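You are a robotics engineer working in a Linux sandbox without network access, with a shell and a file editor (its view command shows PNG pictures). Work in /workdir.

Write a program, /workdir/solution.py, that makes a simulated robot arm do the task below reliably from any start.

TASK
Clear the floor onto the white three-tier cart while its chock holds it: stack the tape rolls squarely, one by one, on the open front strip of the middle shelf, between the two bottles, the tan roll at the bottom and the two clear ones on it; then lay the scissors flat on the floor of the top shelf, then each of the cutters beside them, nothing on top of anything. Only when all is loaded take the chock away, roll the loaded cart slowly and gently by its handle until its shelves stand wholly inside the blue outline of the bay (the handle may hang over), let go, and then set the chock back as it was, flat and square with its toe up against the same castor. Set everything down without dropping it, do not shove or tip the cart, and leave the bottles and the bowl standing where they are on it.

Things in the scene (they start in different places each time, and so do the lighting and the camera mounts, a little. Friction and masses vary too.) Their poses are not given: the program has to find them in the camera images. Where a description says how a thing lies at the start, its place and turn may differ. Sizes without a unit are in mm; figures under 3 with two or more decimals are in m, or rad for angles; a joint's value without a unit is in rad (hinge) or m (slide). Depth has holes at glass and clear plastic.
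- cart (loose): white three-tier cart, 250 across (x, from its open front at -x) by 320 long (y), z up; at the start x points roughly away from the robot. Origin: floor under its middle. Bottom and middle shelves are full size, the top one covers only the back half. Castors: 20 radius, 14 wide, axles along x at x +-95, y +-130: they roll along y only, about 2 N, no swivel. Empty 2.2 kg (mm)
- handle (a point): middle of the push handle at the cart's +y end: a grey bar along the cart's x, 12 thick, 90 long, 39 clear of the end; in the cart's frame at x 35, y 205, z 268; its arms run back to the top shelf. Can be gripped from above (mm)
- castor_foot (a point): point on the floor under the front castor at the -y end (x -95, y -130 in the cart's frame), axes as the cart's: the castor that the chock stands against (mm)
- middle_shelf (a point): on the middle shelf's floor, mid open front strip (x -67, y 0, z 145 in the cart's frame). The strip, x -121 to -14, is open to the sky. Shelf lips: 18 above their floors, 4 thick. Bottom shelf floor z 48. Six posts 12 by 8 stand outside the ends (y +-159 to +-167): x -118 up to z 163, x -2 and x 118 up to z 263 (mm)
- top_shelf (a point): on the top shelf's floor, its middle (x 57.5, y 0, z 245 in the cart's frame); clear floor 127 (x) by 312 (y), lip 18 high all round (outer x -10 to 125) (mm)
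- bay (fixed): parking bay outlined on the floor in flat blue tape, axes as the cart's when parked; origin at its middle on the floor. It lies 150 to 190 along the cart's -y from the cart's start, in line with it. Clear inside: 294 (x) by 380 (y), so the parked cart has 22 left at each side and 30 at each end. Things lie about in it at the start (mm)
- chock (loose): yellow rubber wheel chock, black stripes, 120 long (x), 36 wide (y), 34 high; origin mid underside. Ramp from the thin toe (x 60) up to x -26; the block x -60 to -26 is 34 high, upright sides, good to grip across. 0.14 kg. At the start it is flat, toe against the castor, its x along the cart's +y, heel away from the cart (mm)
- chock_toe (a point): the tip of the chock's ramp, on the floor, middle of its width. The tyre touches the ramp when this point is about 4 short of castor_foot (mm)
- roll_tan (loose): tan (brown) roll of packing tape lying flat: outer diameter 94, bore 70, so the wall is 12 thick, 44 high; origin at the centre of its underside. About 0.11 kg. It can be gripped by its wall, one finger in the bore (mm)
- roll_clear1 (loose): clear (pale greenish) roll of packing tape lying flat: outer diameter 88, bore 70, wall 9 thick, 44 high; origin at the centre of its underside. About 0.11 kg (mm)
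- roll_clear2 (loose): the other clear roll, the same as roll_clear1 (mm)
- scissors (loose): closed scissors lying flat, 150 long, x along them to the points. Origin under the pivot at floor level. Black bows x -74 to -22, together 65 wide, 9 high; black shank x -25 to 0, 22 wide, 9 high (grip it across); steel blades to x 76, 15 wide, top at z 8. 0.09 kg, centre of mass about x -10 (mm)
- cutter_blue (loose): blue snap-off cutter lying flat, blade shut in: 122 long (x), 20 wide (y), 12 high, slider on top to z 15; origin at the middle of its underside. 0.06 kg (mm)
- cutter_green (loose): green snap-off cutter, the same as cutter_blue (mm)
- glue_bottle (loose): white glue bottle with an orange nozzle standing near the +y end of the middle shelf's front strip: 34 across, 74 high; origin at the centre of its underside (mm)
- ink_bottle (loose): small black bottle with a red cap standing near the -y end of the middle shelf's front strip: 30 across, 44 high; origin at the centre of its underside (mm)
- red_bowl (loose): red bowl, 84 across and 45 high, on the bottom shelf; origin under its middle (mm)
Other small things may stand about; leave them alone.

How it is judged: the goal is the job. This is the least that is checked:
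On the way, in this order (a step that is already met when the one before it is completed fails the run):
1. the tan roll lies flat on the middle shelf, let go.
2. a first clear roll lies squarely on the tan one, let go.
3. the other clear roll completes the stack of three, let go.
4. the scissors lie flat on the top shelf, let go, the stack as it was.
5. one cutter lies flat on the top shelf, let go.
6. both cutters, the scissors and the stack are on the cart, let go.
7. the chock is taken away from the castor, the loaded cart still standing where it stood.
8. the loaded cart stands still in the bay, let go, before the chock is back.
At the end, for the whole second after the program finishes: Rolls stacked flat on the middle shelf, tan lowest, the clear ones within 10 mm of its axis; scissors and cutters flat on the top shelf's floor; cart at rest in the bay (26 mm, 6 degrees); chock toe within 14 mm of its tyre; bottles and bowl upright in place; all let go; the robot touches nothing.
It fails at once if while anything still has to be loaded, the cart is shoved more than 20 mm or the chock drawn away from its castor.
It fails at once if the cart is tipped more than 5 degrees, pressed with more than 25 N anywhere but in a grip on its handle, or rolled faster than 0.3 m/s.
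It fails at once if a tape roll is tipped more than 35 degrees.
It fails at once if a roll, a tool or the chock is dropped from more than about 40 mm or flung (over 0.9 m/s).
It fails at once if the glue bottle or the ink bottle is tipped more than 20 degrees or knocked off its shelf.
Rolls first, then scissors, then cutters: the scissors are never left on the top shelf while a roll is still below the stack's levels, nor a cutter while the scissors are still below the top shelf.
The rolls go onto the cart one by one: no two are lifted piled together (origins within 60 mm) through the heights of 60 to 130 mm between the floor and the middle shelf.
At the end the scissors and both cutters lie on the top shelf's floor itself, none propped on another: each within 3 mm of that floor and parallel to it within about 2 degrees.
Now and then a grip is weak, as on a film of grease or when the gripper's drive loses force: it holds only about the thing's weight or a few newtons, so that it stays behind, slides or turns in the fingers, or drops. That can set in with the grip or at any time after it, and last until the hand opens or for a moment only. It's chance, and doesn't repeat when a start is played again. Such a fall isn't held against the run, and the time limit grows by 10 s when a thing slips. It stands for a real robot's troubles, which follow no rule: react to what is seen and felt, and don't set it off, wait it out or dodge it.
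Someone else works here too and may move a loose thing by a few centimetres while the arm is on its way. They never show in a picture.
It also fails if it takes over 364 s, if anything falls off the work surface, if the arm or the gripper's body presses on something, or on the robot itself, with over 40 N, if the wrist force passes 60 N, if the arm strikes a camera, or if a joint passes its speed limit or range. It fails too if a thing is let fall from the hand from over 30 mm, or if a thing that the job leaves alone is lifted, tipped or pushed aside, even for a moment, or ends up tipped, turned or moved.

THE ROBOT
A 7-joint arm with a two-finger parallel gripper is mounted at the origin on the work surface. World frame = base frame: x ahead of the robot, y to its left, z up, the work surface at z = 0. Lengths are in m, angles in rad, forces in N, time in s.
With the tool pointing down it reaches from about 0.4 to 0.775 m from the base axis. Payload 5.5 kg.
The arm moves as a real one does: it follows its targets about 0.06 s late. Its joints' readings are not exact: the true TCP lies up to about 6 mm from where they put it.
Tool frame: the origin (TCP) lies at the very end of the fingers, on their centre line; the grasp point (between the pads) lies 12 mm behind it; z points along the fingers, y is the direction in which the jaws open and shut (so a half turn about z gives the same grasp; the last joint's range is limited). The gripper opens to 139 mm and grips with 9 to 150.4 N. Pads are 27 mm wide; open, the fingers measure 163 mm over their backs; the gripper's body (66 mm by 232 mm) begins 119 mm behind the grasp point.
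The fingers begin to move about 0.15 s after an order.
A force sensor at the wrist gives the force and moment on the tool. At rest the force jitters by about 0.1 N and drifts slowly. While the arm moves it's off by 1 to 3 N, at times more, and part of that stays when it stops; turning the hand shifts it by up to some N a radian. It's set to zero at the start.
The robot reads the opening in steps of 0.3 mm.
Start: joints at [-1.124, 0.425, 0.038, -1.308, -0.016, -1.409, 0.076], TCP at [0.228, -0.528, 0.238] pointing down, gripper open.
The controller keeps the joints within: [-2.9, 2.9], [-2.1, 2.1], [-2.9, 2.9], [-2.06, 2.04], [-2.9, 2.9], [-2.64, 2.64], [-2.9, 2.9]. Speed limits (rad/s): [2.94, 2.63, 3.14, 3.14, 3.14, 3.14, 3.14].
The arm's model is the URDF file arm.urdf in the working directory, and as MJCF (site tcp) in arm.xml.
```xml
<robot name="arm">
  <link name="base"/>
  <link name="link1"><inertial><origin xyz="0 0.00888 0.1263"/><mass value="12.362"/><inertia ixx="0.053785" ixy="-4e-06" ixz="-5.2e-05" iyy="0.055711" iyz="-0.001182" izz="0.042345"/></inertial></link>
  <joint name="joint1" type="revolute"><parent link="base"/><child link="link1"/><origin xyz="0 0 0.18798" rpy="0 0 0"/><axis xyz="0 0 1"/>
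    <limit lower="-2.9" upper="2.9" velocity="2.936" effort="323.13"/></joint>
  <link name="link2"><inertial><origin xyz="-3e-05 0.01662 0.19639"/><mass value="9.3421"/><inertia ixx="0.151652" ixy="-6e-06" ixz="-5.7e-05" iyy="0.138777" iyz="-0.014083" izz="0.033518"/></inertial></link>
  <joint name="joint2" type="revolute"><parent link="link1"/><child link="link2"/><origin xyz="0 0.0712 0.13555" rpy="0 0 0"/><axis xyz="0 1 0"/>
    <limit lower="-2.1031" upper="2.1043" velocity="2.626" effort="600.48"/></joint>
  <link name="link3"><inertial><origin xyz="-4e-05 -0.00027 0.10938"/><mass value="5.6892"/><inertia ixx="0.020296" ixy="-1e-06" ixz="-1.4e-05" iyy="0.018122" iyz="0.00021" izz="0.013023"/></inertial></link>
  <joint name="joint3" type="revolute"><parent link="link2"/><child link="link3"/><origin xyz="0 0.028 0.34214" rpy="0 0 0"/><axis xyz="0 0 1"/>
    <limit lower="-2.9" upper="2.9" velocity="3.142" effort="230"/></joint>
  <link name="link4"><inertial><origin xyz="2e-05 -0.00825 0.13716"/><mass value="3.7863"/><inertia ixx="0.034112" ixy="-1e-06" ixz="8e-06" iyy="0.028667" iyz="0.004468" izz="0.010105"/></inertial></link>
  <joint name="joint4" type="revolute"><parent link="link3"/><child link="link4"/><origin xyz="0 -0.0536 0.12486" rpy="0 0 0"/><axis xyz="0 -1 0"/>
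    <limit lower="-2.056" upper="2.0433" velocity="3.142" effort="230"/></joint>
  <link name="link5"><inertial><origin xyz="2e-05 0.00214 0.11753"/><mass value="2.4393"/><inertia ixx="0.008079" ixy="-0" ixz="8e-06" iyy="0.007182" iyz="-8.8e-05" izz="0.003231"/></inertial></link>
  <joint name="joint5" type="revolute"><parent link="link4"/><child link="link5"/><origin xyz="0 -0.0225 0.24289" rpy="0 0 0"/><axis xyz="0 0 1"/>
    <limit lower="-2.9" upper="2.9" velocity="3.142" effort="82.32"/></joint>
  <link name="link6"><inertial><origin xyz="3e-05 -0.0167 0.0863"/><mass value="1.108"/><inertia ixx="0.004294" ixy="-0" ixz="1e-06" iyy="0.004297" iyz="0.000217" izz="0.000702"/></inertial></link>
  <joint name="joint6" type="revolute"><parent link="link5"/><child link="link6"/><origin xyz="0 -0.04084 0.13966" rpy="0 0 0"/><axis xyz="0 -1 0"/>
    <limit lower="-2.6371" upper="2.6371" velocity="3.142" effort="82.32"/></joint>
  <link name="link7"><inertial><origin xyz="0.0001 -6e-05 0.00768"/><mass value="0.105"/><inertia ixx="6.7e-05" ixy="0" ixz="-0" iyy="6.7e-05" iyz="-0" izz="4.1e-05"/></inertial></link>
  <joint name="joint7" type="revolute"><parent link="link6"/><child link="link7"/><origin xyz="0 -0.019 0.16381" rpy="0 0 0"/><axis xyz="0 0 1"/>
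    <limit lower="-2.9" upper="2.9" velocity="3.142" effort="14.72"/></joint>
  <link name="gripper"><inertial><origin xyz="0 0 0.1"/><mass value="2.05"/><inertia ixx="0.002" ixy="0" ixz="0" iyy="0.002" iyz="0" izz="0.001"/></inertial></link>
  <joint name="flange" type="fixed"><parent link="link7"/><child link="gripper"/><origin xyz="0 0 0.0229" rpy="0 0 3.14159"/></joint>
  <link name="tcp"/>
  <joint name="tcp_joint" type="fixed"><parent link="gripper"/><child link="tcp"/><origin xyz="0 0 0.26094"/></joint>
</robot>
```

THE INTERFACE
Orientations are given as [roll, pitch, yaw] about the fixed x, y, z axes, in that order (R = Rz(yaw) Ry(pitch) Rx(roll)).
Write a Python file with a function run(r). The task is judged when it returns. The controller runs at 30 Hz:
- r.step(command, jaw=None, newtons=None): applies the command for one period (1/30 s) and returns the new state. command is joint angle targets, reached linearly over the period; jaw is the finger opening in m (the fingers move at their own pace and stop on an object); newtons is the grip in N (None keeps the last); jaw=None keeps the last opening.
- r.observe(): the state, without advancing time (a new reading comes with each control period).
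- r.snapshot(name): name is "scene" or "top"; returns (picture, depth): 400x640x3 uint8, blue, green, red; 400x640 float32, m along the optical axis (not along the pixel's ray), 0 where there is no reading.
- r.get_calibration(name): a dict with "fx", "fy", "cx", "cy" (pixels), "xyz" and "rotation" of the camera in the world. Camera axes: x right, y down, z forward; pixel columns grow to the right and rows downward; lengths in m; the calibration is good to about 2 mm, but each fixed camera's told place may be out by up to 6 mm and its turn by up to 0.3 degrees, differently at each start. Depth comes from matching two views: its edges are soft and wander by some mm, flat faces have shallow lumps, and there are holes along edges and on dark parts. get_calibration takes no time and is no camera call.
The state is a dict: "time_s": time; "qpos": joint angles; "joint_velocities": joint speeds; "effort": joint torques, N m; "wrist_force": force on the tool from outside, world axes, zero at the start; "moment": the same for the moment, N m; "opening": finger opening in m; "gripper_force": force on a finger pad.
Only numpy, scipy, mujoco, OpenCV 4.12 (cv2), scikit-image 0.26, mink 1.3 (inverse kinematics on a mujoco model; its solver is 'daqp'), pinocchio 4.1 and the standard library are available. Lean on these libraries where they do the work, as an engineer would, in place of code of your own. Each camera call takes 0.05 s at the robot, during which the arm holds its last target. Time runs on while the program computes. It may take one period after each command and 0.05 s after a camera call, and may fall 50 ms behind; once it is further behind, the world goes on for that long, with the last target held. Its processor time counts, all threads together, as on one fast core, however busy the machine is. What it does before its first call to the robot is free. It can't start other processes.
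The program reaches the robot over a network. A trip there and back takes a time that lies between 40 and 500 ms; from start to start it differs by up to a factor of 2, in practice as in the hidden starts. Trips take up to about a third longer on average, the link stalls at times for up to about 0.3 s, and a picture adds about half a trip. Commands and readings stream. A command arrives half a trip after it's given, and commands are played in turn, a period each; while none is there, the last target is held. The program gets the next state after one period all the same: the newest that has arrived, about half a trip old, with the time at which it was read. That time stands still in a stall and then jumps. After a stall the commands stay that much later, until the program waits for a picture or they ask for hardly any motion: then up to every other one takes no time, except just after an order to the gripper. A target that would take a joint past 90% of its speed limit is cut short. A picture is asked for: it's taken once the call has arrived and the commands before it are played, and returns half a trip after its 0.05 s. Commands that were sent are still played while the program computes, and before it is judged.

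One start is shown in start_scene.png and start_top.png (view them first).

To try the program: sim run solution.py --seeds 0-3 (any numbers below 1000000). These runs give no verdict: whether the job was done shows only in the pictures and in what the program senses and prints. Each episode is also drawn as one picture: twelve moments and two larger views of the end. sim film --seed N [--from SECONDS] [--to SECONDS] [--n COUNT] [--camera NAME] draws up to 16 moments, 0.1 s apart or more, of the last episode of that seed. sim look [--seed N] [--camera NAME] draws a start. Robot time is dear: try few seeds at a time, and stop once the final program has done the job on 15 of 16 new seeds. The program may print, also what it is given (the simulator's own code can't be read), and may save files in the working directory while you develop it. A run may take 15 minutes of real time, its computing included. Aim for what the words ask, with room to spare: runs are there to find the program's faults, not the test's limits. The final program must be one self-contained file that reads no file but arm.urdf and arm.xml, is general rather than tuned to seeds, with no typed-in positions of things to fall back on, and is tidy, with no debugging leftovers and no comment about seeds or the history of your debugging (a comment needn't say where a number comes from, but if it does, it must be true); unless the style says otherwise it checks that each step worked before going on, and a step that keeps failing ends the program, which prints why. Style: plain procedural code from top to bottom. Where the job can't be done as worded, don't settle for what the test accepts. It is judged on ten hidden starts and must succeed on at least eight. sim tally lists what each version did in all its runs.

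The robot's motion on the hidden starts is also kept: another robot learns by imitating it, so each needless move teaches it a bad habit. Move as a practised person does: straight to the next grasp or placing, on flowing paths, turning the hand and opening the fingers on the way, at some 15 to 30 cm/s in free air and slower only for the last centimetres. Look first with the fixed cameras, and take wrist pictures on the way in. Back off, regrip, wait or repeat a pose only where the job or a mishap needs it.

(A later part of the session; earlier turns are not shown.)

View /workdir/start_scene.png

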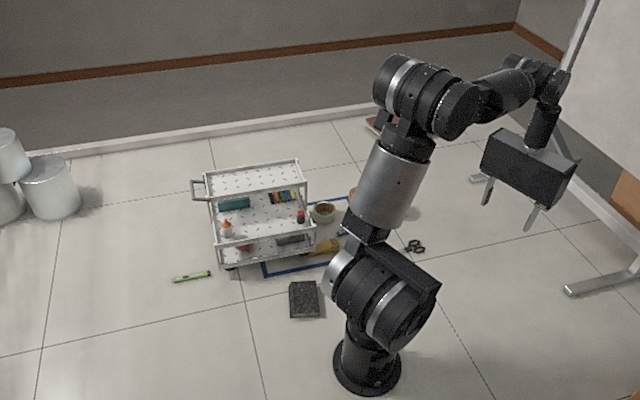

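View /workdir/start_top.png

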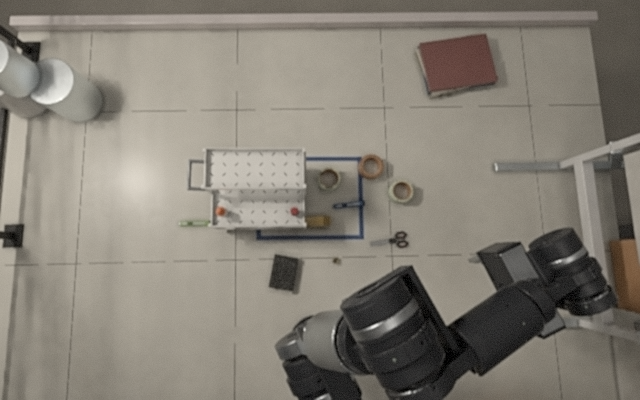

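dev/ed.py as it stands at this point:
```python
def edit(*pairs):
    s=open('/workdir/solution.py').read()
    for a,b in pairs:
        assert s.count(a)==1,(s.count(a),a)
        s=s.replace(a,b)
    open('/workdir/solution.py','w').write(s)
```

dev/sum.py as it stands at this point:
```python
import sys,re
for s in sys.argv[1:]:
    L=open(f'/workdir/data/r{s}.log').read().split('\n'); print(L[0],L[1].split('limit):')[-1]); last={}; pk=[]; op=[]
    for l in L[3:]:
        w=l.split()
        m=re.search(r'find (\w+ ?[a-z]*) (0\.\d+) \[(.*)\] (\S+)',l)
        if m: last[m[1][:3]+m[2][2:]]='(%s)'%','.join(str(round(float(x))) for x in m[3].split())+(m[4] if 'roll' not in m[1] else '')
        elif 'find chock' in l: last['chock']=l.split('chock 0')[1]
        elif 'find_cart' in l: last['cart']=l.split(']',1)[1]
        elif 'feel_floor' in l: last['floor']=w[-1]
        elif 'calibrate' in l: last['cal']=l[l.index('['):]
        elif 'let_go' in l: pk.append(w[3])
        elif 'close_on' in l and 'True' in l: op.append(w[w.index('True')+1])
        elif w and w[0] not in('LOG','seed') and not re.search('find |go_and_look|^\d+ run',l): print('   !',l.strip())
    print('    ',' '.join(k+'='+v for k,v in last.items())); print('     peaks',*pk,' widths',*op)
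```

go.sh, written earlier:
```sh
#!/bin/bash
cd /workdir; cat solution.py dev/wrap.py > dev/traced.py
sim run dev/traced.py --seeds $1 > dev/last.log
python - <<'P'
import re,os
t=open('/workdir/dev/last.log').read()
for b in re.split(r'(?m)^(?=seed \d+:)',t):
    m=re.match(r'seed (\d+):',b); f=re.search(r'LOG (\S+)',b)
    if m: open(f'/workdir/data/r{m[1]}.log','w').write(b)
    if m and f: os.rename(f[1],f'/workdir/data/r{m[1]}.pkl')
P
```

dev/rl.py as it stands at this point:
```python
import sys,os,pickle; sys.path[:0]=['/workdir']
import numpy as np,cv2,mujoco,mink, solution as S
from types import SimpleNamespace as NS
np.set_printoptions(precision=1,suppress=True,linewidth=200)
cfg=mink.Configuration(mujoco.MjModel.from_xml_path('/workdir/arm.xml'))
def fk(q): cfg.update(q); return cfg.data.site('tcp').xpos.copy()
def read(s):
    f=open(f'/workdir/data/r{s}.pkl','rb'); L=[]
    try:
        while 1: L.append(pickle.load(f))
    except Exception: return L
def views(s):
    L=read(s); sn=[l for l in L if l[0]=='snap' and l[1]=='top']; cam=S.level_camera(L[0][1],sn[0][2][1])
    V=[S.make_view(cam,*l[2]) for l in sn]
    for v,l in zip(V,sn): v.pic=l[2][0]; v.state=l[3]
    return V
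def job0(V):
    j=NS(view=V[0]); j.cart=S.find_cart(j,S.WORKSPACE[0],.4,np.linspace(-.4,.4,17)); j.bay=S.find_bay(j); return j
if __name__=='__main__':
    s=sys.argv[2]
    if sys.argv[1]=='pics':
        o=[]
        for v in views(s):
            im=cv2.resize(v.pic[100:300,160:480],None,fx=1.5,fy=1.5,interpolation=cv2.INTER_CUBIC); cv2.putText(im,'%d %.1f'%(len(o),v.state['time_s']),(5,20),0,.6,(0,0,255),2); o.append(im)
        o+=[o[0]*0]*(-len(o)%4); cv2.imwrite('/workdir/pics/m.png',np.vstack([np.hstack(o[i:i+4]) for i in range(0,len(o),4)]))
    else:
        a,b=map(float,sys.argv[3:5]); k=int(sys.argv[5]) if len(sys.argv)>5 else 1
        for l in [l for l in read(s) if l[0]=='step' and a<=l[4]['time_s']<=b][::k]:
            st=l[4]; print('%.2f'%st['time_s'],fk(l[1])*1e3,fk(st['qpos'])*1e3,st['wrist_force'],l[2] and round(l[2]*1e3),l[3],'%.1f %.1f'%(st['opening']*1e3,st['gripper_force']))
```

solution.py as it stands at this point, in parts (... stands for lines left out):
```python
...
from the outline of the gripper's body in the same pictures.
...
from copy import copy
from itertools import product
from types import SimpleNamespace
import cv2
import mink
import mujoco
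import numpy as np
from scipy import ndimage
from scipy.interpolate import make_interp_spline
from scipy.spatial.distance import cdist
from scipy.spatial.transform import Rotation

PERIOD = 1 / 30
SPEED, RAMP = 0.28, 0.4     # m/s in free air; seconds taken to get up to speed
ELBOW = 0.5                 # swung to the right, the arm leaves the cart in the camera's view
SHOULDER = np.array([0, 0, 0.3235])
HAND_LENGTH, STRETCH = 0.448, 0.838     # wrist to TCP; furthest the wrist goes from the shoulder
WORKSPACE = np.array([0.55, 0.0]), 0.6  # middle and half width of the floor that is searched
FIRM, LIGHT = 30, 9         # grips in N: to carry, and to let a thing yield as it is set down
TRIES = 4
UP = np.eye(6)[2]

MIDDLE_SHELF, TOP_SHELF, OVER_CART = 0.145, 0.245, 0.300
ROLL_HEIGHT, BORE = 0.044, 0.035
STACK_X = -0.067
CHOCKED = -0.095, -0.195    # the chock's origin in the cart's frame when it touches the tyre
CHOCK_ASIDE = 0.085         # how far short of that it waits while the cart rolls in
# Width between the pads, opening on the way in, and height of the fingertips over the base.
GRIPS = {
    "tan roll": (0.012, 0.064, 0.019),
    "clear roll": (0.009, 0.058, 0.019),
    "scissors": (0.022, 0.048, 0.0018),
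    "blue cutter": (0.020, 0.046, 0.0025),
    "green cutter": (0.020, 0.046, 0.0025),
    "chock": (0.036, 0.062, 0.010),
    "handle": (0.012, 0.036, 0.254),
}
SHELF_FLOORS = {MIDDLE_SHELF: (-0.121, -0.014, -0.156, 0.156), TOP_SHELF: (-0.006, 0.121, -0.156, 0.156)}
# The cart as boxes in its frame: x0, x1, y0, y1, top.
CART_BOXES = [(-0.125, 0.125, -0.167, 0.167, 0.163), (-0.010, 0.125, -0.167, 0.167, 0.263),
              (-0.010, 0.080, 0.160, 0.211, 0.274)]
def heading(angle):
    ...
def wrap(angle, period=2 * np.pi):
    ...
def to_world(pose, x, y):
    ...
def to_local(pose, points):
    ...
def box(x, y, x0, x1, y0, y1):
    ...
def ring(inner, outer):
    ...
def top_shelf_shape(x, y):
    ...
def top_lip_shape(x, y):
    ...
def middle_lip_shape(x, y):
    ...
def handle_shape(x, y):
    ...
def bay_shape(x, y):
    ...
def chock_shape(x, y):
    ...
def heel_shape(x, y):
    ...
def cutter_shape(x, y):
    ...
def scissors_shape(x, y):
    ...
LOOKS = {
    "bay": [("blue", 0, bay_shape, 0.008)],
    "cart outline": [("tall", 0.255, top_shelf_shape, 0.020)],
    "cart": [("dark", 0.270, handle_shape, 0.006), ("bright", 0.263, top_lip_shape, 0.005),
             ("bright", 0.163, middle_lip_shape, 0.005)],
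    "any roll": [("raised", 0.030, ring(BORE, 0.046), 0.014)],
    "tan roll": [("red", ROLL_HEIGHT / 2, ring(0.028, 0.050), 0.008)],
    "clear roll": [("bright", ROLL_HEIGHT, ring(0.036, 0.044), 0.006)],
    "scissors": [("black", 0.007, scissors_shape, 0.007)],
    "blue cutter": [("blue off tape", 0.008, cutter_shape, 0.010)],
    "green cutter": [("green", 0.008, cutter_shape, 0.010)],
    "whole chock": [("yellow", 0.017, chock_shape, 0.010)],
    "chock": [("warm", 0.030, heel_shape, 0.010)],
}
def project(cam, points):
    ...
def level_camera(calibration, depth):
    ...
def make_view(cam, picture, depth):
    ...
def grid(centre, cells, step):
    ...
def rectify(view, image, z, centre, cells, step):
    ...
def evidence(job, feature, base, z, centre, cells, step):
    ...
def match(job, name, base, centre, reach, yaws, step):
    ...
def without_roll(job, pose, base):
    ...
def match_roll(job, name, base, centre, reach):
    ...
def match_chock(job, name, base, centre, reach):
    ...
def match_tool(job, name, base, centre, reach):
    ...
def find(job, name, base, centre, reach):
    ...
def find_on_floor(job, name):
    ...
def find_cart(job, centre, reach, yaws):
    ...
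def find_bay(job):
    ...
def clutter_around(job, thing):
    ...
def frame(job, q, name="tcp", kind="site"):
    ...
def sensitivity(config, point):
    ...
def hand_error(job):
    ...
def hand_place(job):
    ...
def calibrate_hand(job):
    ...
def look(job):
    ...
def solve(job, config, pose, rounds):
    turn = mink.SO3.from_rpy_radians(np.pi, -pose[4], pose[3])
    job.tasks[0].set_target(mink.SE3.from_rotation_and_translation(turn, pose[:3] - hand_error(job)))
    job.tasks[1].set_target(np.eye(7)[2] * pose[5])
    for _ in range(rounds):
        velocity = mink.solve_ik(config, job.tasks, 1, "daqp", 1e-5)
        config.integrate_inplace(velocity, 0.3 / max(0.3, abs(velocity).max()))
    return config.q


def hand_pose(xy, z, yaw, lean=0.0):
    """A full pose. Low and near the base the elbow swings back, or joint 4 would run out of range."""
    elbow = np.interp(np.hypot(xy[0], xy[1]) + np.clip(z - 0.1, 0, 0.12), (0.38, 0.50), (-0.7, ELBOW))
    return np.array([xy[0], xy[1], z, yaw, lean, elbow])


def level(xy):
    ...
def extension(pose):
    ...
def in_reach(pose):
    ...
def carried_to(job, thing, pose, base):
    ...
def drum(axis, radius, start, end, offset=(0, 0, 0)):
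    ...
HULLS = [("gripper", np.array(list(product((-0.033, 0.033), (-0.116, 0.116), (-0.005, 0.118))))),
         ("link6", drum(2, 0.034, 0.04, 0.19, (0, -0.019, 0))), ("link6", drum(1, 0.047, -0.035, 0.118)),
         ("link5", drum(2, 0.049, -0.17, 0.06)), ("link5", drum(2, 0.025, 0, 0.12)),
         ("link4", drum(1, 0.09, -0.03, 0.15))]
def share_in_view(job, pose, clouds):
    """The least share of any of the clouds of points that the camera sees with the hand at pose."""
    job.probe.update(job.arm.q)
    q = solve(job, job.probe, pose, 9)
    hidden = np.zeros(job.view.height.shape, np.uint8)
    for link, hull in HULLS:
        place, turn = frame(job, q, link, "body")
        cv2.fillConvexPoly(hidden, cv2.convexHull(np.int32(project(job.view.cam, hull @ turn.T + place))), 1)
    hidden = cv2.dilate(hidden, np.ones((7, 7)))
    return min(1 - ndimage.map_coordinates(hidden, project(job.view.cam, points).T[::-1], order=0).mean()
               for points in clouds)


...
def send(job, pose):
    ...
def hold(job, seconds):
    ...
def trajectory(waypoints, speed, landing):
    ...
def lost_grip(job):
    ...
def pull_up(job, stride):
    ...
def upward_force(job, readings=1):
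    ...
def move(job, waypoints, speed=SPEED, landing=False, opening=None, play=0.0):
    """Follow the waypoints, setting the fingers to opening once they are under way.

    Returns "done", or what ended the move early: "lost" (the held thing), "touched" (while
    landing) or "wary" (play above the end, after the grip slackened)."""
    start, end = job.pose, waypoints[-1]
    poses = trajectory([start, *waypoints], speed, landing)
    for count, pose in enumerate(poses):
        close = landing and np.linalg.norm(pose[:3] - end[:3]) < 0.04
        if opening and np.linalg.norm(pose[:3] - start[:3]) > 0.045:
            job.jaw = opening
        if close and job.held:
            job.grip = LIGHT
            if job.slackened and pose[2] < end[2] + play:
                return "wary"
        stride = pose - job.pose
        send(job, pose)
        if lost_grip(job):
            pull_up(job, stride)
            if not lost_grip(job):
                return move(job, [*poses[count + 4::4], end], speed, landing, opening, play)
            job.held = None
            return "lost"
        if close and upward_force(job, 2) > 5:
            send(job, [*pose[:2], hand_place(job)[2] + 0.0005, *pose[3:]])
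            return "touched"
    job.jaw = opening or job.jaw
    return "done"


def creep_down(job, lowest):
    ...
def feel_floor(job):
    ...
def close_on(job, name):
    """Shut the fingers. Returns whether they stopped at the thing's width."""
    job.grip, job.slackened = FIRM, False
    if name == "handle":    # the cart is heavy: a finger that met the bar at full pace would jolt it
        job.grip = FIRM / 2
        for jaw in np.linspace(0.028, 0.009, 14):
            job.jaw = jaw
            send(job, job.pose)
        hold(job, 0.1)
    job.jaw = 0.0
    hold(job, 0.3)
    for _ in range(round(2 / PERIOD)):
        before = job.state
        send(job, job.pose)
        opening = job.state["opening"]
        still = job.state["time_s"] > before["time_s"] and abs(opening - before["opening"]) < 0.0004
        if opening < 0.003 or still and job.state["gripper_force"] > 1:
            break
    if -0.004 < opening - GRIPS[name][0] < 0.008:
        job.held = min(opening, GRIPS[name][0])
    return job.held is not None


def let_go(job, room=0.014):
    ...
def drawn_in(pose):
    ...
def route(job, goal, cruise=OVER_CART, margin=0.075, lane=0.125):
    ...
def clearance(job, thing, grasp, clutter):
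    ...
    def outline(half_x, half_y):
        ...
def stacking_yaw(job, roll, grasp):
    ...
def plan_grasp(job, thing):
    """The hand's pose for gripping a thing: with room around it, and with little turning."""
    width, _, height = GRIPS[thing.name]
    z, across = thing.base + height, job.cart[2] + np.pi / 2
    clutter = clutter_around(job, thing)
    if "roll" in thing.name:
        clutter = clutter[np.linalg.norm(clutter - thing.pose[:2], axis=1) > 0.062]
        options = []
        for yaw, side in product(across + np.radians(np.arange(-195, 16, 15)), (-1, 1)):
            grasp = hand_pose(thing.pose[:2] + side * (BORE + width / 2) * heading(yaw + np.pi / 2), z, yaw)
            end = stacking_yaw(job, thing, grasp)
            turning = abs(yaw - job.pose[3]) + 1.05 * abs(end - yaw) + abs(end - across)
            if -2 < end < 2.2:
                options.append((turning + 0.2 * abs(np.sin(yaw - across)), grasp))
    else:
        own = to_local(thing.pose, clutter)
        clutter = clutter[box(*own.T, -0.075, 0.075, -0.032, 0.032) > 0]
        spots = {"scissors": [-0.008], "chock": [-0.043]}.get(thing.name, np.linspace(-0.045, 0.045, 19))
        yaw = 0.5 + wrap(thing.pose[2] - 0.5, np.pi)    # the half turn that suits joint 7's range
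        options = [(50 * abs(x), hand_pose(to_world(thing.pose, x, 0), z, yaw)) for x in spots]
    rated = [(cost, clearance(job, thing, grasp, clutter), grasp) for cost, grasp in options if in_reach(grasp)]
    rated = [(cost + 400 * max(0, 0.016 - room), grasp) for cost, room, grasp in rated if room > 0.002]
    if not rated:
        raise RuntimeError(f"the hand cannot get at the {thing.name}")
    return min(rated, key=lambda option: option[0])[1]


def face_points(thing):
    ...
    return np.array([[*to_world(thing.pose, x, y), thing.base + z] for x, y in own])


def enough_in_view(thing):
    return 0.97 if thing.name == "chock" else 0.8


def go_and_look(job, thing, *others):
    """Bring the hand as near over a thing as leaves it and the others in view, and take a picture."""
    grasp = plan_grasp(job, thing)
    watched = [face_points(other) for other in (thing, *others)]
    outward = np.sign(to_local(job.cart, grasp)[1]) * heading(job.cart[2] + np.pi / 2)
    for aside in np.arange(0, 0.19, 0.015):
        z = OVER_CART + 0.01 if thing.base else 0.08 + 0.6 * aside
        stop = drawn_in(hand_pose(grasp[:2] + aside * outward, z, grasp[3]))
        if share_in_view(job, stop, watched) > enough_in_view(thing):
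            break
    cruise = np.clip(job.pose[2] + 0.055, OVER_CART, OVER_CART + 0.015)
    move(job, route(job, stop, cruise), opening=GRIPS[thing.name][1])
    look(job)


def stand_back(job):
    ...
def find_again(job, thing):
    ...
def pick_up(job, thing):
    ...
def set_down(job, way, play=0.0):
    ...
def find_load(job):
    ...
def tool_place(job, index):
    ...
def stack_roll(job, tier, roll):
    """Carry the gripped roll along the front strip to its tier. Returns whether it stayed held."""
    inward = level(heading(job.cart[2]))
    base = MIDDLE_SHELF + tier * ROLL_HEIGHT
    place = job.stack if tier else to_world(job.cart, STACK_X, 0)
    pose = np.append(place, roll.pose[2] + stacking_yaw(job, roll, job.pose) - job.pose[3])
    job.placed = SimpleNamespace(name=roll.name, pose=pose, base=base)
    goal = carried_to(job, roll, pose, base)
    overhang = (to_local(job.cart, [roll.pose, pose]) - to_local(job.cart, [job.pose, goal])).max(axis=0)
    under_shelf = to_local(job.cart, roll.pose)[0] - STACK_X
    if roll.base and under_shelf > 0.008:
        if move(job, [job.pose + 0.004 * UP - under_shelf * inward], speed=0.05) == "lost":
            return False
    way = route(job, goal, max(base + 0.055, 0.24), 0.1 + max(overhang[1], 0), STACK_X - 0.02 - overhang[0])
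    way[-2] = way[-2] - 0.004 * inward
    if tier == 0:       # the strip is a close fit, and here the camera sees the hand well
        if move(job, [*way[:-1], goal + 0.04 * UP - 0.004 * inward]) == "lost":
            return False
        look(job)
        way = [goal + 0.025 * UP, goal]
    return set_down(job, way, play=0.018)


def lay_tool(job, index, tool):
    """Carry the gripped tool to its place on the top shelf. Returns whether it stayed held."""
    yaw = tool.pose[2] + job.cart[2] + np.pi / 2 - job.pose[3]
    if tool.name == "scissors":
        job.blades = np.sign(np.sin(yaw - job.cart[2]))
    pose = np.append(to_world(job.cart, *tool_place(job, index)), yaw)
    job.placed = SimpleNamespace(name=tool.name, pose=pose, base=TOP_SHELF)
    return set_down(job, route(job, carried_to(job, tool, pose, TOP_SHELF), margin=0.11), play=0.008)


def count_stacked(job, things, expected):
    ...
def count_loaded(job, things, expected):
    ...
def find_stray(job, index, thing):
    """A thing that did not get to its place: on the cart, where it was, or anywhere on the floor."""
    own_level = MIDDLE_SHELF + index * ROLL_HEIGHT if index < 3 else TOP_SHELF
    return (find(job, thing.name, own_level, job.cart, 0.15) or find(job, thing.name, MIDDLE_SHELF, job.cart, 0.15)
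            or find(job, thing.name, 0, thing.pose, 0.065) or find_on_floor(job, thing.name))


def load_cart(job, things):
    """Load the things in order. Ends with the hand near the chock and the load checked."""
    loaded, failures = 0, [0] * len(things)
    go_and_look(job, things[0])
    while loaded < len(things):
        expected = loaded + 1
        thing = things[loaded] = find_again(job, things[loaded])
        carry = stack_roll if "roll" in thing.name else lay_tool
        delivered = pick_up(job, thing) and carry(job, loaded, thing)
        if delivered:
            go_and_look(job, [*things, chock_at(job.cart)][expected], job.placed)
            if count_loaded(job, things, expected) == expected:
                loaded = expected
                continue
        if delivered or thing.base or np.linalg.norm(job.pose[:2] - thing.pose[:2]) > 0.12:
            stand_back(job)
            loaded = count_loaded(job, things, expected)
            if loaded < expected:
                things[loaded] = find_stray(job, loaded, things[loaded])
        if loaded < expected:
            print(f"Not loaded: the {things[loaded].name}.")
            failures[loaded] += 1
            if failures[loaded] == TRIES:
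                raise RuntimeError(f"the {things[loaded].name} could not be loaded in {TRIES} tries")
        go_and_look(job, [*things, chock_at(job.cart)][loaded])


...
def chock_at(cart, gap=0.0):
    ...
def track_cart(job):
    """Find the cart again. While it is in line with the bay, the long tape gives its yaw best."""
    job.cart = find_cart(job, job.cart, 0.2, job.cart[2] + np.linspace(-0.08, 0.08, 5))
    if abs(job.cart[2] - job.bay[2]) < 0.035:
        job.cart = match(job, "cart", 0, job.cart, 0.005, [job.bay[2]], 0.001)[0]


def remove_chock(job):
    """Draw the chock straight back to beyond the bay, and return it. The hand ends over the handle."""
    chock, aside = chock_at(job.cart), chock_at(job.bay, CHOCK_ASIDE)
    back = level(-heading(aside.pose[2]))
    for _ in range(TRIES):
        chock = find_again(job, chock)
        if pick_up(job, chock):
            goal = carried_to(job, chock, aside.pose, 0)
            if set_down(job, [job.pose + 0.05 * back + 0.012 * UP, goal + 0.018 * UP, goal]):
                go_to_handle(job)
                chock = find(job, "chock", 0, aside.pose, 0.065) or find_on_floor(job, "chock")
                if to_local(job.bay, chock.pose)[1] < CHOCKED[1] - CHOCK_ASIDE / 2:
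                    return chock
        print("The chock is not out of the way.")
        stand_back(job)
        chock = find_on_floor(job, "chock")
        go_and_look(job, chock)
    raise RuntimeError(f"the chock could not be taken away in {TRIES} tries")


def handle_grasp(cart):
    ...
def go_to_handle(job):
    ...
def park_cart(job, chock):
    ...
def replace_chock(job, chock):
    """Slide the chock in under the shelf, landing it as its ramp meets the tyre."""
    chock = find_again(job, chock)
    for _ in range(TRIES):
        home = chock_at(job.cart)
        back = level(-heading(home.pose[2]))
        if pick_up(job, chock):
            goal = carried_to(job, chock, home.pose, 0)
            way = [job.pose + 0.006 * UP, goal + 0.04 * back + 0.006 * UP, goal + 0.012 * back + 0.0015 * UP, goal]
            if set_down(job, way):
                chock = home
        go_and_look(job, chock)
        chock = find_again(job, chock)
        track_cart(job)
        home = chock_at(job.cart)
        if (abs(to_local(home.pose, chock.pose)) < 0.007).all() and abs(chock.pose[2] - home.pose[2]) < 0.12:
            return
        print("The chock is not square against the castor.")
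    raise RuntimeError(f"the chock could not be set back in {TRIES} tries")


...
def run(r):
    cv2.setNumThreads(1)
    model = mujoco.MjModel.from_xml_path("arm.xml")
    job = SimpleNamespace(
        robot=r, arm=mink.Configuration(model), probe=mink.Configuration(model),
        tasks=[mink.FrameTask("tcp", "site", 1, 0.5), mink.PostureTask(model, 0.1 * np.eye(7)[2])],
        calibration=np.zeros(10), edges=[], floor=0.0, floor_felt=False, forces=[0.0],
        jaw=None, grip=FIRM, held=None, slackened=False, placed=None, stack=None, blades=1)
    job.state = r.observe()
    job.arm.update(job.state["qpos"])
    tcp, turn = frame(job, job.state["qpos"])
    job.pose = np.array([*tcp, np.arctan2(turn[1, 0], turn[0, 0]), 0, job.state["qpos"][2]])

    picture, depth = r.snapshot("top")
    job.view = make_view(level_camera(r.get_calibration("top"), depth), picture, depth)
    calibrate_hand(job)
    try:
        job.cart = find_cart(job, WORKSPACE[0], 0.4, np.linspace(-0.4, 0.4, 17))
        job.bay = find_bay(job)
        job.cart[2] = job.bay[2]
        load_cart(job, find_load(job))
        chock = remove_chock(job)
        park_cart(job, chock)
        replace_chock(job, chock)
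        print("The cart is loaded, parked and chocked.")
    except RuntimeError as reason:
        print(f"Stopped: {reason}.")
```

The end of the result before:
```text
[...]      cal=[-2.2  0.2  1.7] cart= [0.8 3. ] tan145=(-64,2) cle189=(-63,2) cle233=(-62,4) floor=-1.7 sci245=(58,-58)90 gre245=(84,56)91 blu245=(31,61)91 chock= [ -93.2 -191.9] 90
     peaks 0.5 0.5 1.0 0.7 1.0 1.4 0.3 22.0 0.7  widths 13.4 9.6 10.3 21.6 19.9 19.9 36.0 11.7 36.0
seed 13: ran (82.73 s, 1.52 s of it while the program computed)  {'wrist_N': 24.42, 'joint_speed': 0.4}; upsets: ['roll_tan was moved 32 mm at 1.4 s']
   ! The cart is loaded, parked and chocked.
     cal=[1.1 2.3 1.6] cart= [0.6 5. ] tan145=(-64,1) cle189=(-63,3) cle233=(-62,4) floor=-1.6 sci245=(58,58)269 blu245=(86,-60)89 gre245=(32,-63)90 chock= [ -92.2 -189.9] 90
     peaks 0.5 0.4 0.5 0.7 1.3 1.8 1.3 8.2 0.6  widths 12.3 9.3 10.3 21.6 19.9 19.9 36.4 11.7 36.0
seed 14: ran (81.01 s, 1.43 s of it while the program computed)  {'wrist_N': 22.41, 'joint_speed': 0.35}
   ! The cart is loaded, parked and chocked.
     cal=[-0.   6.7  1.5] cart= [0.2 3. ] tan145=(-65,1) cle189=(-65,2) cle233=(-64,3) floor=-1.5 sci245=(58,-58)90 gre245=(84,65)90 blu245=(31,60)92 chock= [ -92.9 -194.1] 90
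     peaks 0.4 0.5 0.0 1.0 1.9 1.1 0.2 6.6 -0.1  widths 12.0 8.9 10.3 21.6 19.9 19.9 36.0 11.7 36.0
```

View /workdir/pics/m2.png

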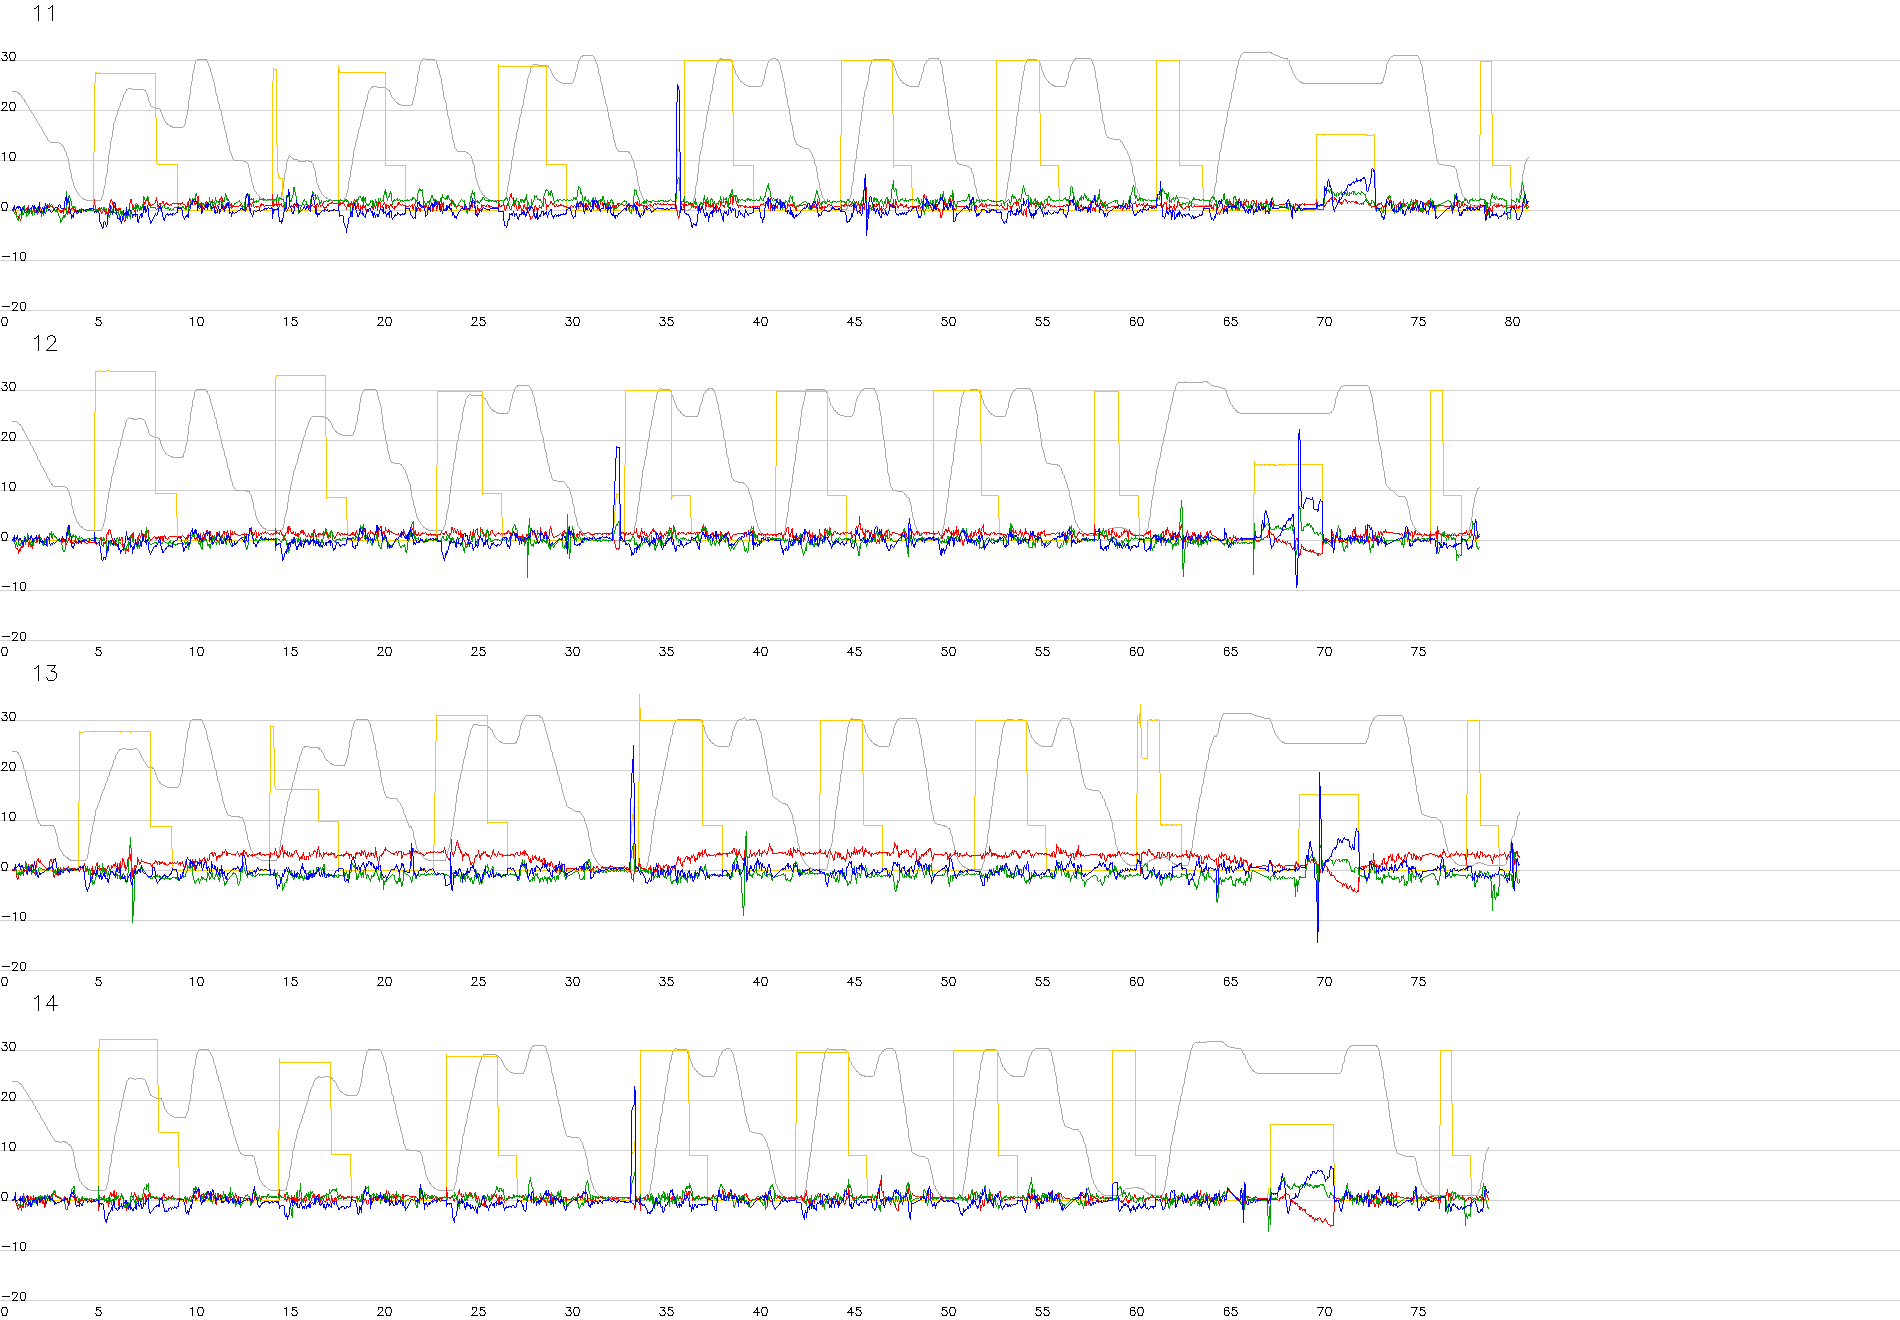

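```bash
cd /workdir/dev; grep -m1 "find scissors" ../data/r13.log; python - <<'E'
from ed import edit
edit(('''        yaw = 0.5 + wrap(thing.pose[2] - 0.5, np.pi)    # the half turn that suits joint 7's range
''','''        yaw = across + wrap(thing.pose[2] - across, np.pi)
        if abs(joints_for(job, hand_pose(thing.pose, z, yaw))[6]) > 2.75:
            yaw -= np.pi
'''),
('''    job.probe.update(job.arm.q)
    q = solve(job, job.probe, pose, 9)
''','''    q = joints_for(job, pose)
'''),
('def hand_pose(','''def joints_for(job, pose):
    job.probe.update(job.arm.q)
    return solve(job, job.probe, pose, 14)


def hand_pose('''),
('''        config.integrate_inplace(velocity, 0.3 / max(0.3, abs(velocity).max()))
''','''        config.integrate_inplace(velocity, 0.3 / max(0.3, abs(velocity).max()))
        if abs(velocity).max() < 0.002:
            break
'''),
('''    cruise = np.clip(''','''    stop[3] -= max(0, -2.7 - joints_for(job, stop)[6]) * 1.5     # keeps joint 7 off its limit
    cruise = np.clip('''),
("        job.grip = FIRM / 2\n","        job.grip = LIGHT\n"),
('"chock": (0.036, 0.062,','"chock": (0.036, 0.080,'),
('''def go_and_look(job, thing, *others):
    """Bring the hand as near over a thing as leaves it and the others in view, and take a picture."""''','''def go_and_look(job, thing, watched=None):
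    """Bring the hand as near over a thing as leaves the watched things, or it, in view, and look."""'''),
("    watched = [face_points(other) for other in (thing, *others)]\n","    watched = watched or [thing]\n    clouds = [face_points(other) for other in watched]\n"),
("share_in_view(job, stop, watched) > enough_in_view(thing)","share_in_view(job, stop, clouds) > enough_in_view(watched[0])"),
('''def load_cart(job, things):
    """Load the things in order. Ends with the hand near the chock and the load checked."""
    loaded, failures = 0, [0] * len(things)
    go_and_look(job, things[0])
''','''def go_to_next(job, things, chock, loaded):
    """Go to the next thing to load, or else to the chock, and look with the load in view."""
    load = [job.placed[index] for index in range(loaded)]
    if loaded < len(things):
        go_and_look(job, things[loaded], [things[loaded], *load])
    else:
        go_and_look(job, chock, load)


def load_cart(job, things, chock):
    """Load the things in order. Ends with the hand over the chock and the load checked."""
    loaded, failures = 0, [0] * len(things)
    go_to_next(job, things, chock, loaded)
'''),
("go_and_look(job, [*things, chock_at(job.cart)][expected], job.placed)","go_to_next(job, things, chock, expected)"),
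("go_and_look(job, [*things, chock_at(job.cart)][loaded])","go_to_next(job, things, chock, loaded)"),
("job.placed = SimpleNamespace(name=roll","job.placed[tier] = SimpleNamespace(name=roll"),("job.placed = SimpleNamespace(name=tool","job.placed[index] = SimpleNamespace(name=tool"),("placed=None","placed={}"),
("def remove_chock(job):","def remove_chock(job, chock):"),("    chock, aside = chock_at(job.cart), chock_at(job.bay, CHOCK_ASIDE)","    aside = chock_at(job.bay, CHOCK_ASIDE)"),
('''        chock = find_again(job, chock)
        if pick_up(job, chock):
            goal = carried_to(job, chock, aside''','''        if pick_up(job, chock):
            goal = carried_to(job, chock, aside'''),
('''        load_cart(job, find_load(job))
        chock = remove_chock(job)
''','''        chock = find(job, "chock", 0, chock_at(job.cart).pose, 0.04) or find_on_floor(job, "chock")
        load_cart(job, find_load(job), chock)
        chock = remove_chock(job, chock)
'''),
('''        if (abs(to_local(home.pose, chock.pose)) < 0.007).all() and abs(''','''        ahead, aside = to_local(home.pose, chock.pose)
        if -0.007 < ahead < 0.011 and abs(aside) < 0.008 and abs('''),
('''    stop[3] -= max(0, -2.7 - joints_for(job, stop)[6]) * 1.5     # keeps joint 7 off its limit
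''','''    while joints_for(job, stop)[6] < -WRIST_RANGE:
        stop[3] -= 0.05
'''),("[6]) > 2.75:","[6]) > WRIST_RANGE:"),("SHOULDER = ","WRIST_RANGE = 2.78          # joint 7 is kept within this\nSHOULDER = "))
E
python dry2.py | grep -v "^The cart is loaded" | grep -v '{}'; ./go.sh 13; python sum.py 13 2>/dev/null; grep -E "go_and|close_on" last.log | cut -c1-70; cat > path.py <<'E'
from rl import *
L=[l for l in read(sys.argv[1]) if l[0]=='step']; P=np.array([fk(l[4]['qpos']) for l in L]); Q=np.array([l[1] for l in L]); print(Q.min(0),Q.max(0))
im=np.full((1100,1500,3),255,np.uint8)
for i in range(len(P)-1):
    c=cv2.applyColorMap(np.uint8([[i*255//len(P)]]),cv2.COLORMAP_TURBO)[0,0].tolist()
    for f in(lambda p:(int(750-p[1]*1350),int(480-p[2]*1350)),lambda p:(int(750-p[1]*1350),int(1480-p[0]*1350))): cv2.circle(im,f(P[i]),2,c,-1)
cv2.imwrite('/workdir/pics/m.png',im)
E
python path.py 13; tail -3 last.log
```

View /workdir/pics/m.png

```text
      0.0 find scissors 0 [-118.6 -442.4] 127
0 T 64.9 ik 0.02 v [1.12 0.58 1.01 0.95 0.32 0.73 1.15] q4 -2.01 -0.66 q7 -1.88 0.84
1 T 68.1 ik 0.01 v [1.21 0.57 1.2  0.76 0.44 0.73 1.13] q4 -2.0 -0.84 q7 -2.5 1.17
2 T 65.6 ik 0.01 v [1.06 0.62 1.15 0.76 0.41 0.73 1.15] q4 -2.02 -0.85 q7 -2.0 0.94
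3 T 66.4 ik 0.01 v [1.14 0.58 1.14 0.65 0.4  0.73 1.18] q4 -2.01 -0.96 q7 -2.04 1.1
4 T 65.7 ik 0.01 v [1.15 0.62 1.17 0.94 0.45 0.73 1.15] q4 -1.99 -0.68 q7 -2.05 0.85
5 T 65.2 ik 0.0 v [1.18 0.6  1.13 0.68 0.34 0.73 1.19] q4 -1.99 -0.88 q7 -2.2 1.15
6 T 65.3 ik 0.0 v [0.97 0.54 0.81 0.89 0.32 0.72 1.14] q4 -2.0 -0.64 q7 -2.03 1.0
   {('clear roll', 'obj', True): (-0.7, 1)}
7 T 66.9 ik 0.0 v [1.16 0.61 1.16 0.92 0.57 0.72 1.17] q4 -2.0 -0.72 q7 -1.93 1.03
8 T 65.1 ik 0.01 v [1.06 0.57 1.16 0.66 0.41 0.73 1.21] q4 -2.01 -0.95 q7 -2.0 0.78
9 T 65.5 ik 0.02 v [0.63 0.55 0.26 0.76 0.34 0.7  1.31] q4 -2.01 -0.75 q7 -2.0 1.45
10 T 65.5 ik 0.01 v [1.08 0.62 1.17 0.72 0.41 0.73 1.18] q4 -2.01 -0.89 q7 -2.21 0.81
11 T 65.3 ik 0.0 v [1.07 0.59 1.16 0.67 0.45 0.73 1.28] q4 -2.01 -0.95 q7 -1.97 1.47
seed 13: ran (81.01 s, 1.42 s of it while the program computed)  {'wrist_N': 23.11, 'joint_speed': 0.38}; upsets: ['roll_tan was moved 32 mm at 1.4 s']
   ! 60.6 move touched [ 429.6 -300.8   14.1 1535.8    0.   500. ]
   ! The cart is loaded, parked and chocked.
     cal=[1.3 2.3 1.6] cart= [0.7 3. ] chock= [ -92.  -193.9] 90 tan145=(-65,1) cle189=(-64,3) cle233=(-63,4) floor=-1.6 sci245=(59,-56)90 blu245=(86,66)90 gre245=(32,63)90
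     peaks 0.8 12.7 0.4 0.5 1.1 1.3 20.2 12.2 0.0  widths 12.3 9.3 10.3 21.6 19.9 19.9 36.4 11.7 36.0
      2.1 go_and_look tan roll [-36.7 -34.1]
      4.2 close_on tan roll True 12.3 27 yaw -62 at [ -82.8 -641.5] er
     12.1 go_and_look clear roll [-41.1 -43.5]
     14.4 close_on clear roll True 9.3 31 yaw 88 at [   8.9 -466.6] er
     20.6 go_and_look clear roll [ -43.1 -103.5]
     23.3 close_on clear roll True 10.3 33 yaw 88 at [  47.7 -289.1] e
     29.8 go_and_look scissors [  2.4 -66.5]
     33.7 close_on scissors True 21.6 30 yaw 123 at [-114.  -447.9] er
     39.5 go_and_look blue cutter [ -3.2 -89.9]
     42.1 close_on blue cutter True 19.9 30 yaw 102 at [  -4.6 -326.4]
     48.3 go_and_look green cutter [ 0.5 15.9]
     50.4 close_on green cutter True 19.9 30 yaw 87 at [-93.7 304.9] e
     56.7 go_and_look chock [ -1.6 -43. ]
     58.6 close_on chock True 36.4 29 yaw 88 at [ -98.8 -243.1] err [0
     67.7 close_on handle True 11.7 9 yaw -2 at [ 32. 205.] err [ 0.  
     74.1 go_and_look chock [ -1.3 -73. ]
     76.5 close_on chock True 36.0 30 yaw 90 at [ -93.4 -323.9] err [ 
     79.2 go_and_look chock [  -4.1 -117.9]
[-1.1 -0.  -0.1 -2.  -0.4 -1.8 -2.6] [ 0.6  0.7  0.5 -0.8  0.1 -0.7  0.8]
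    The cart is loaded, parked and chocked.
seed 13 drawn, picture: /workdir/pics/film_35_13.png
1 run
```

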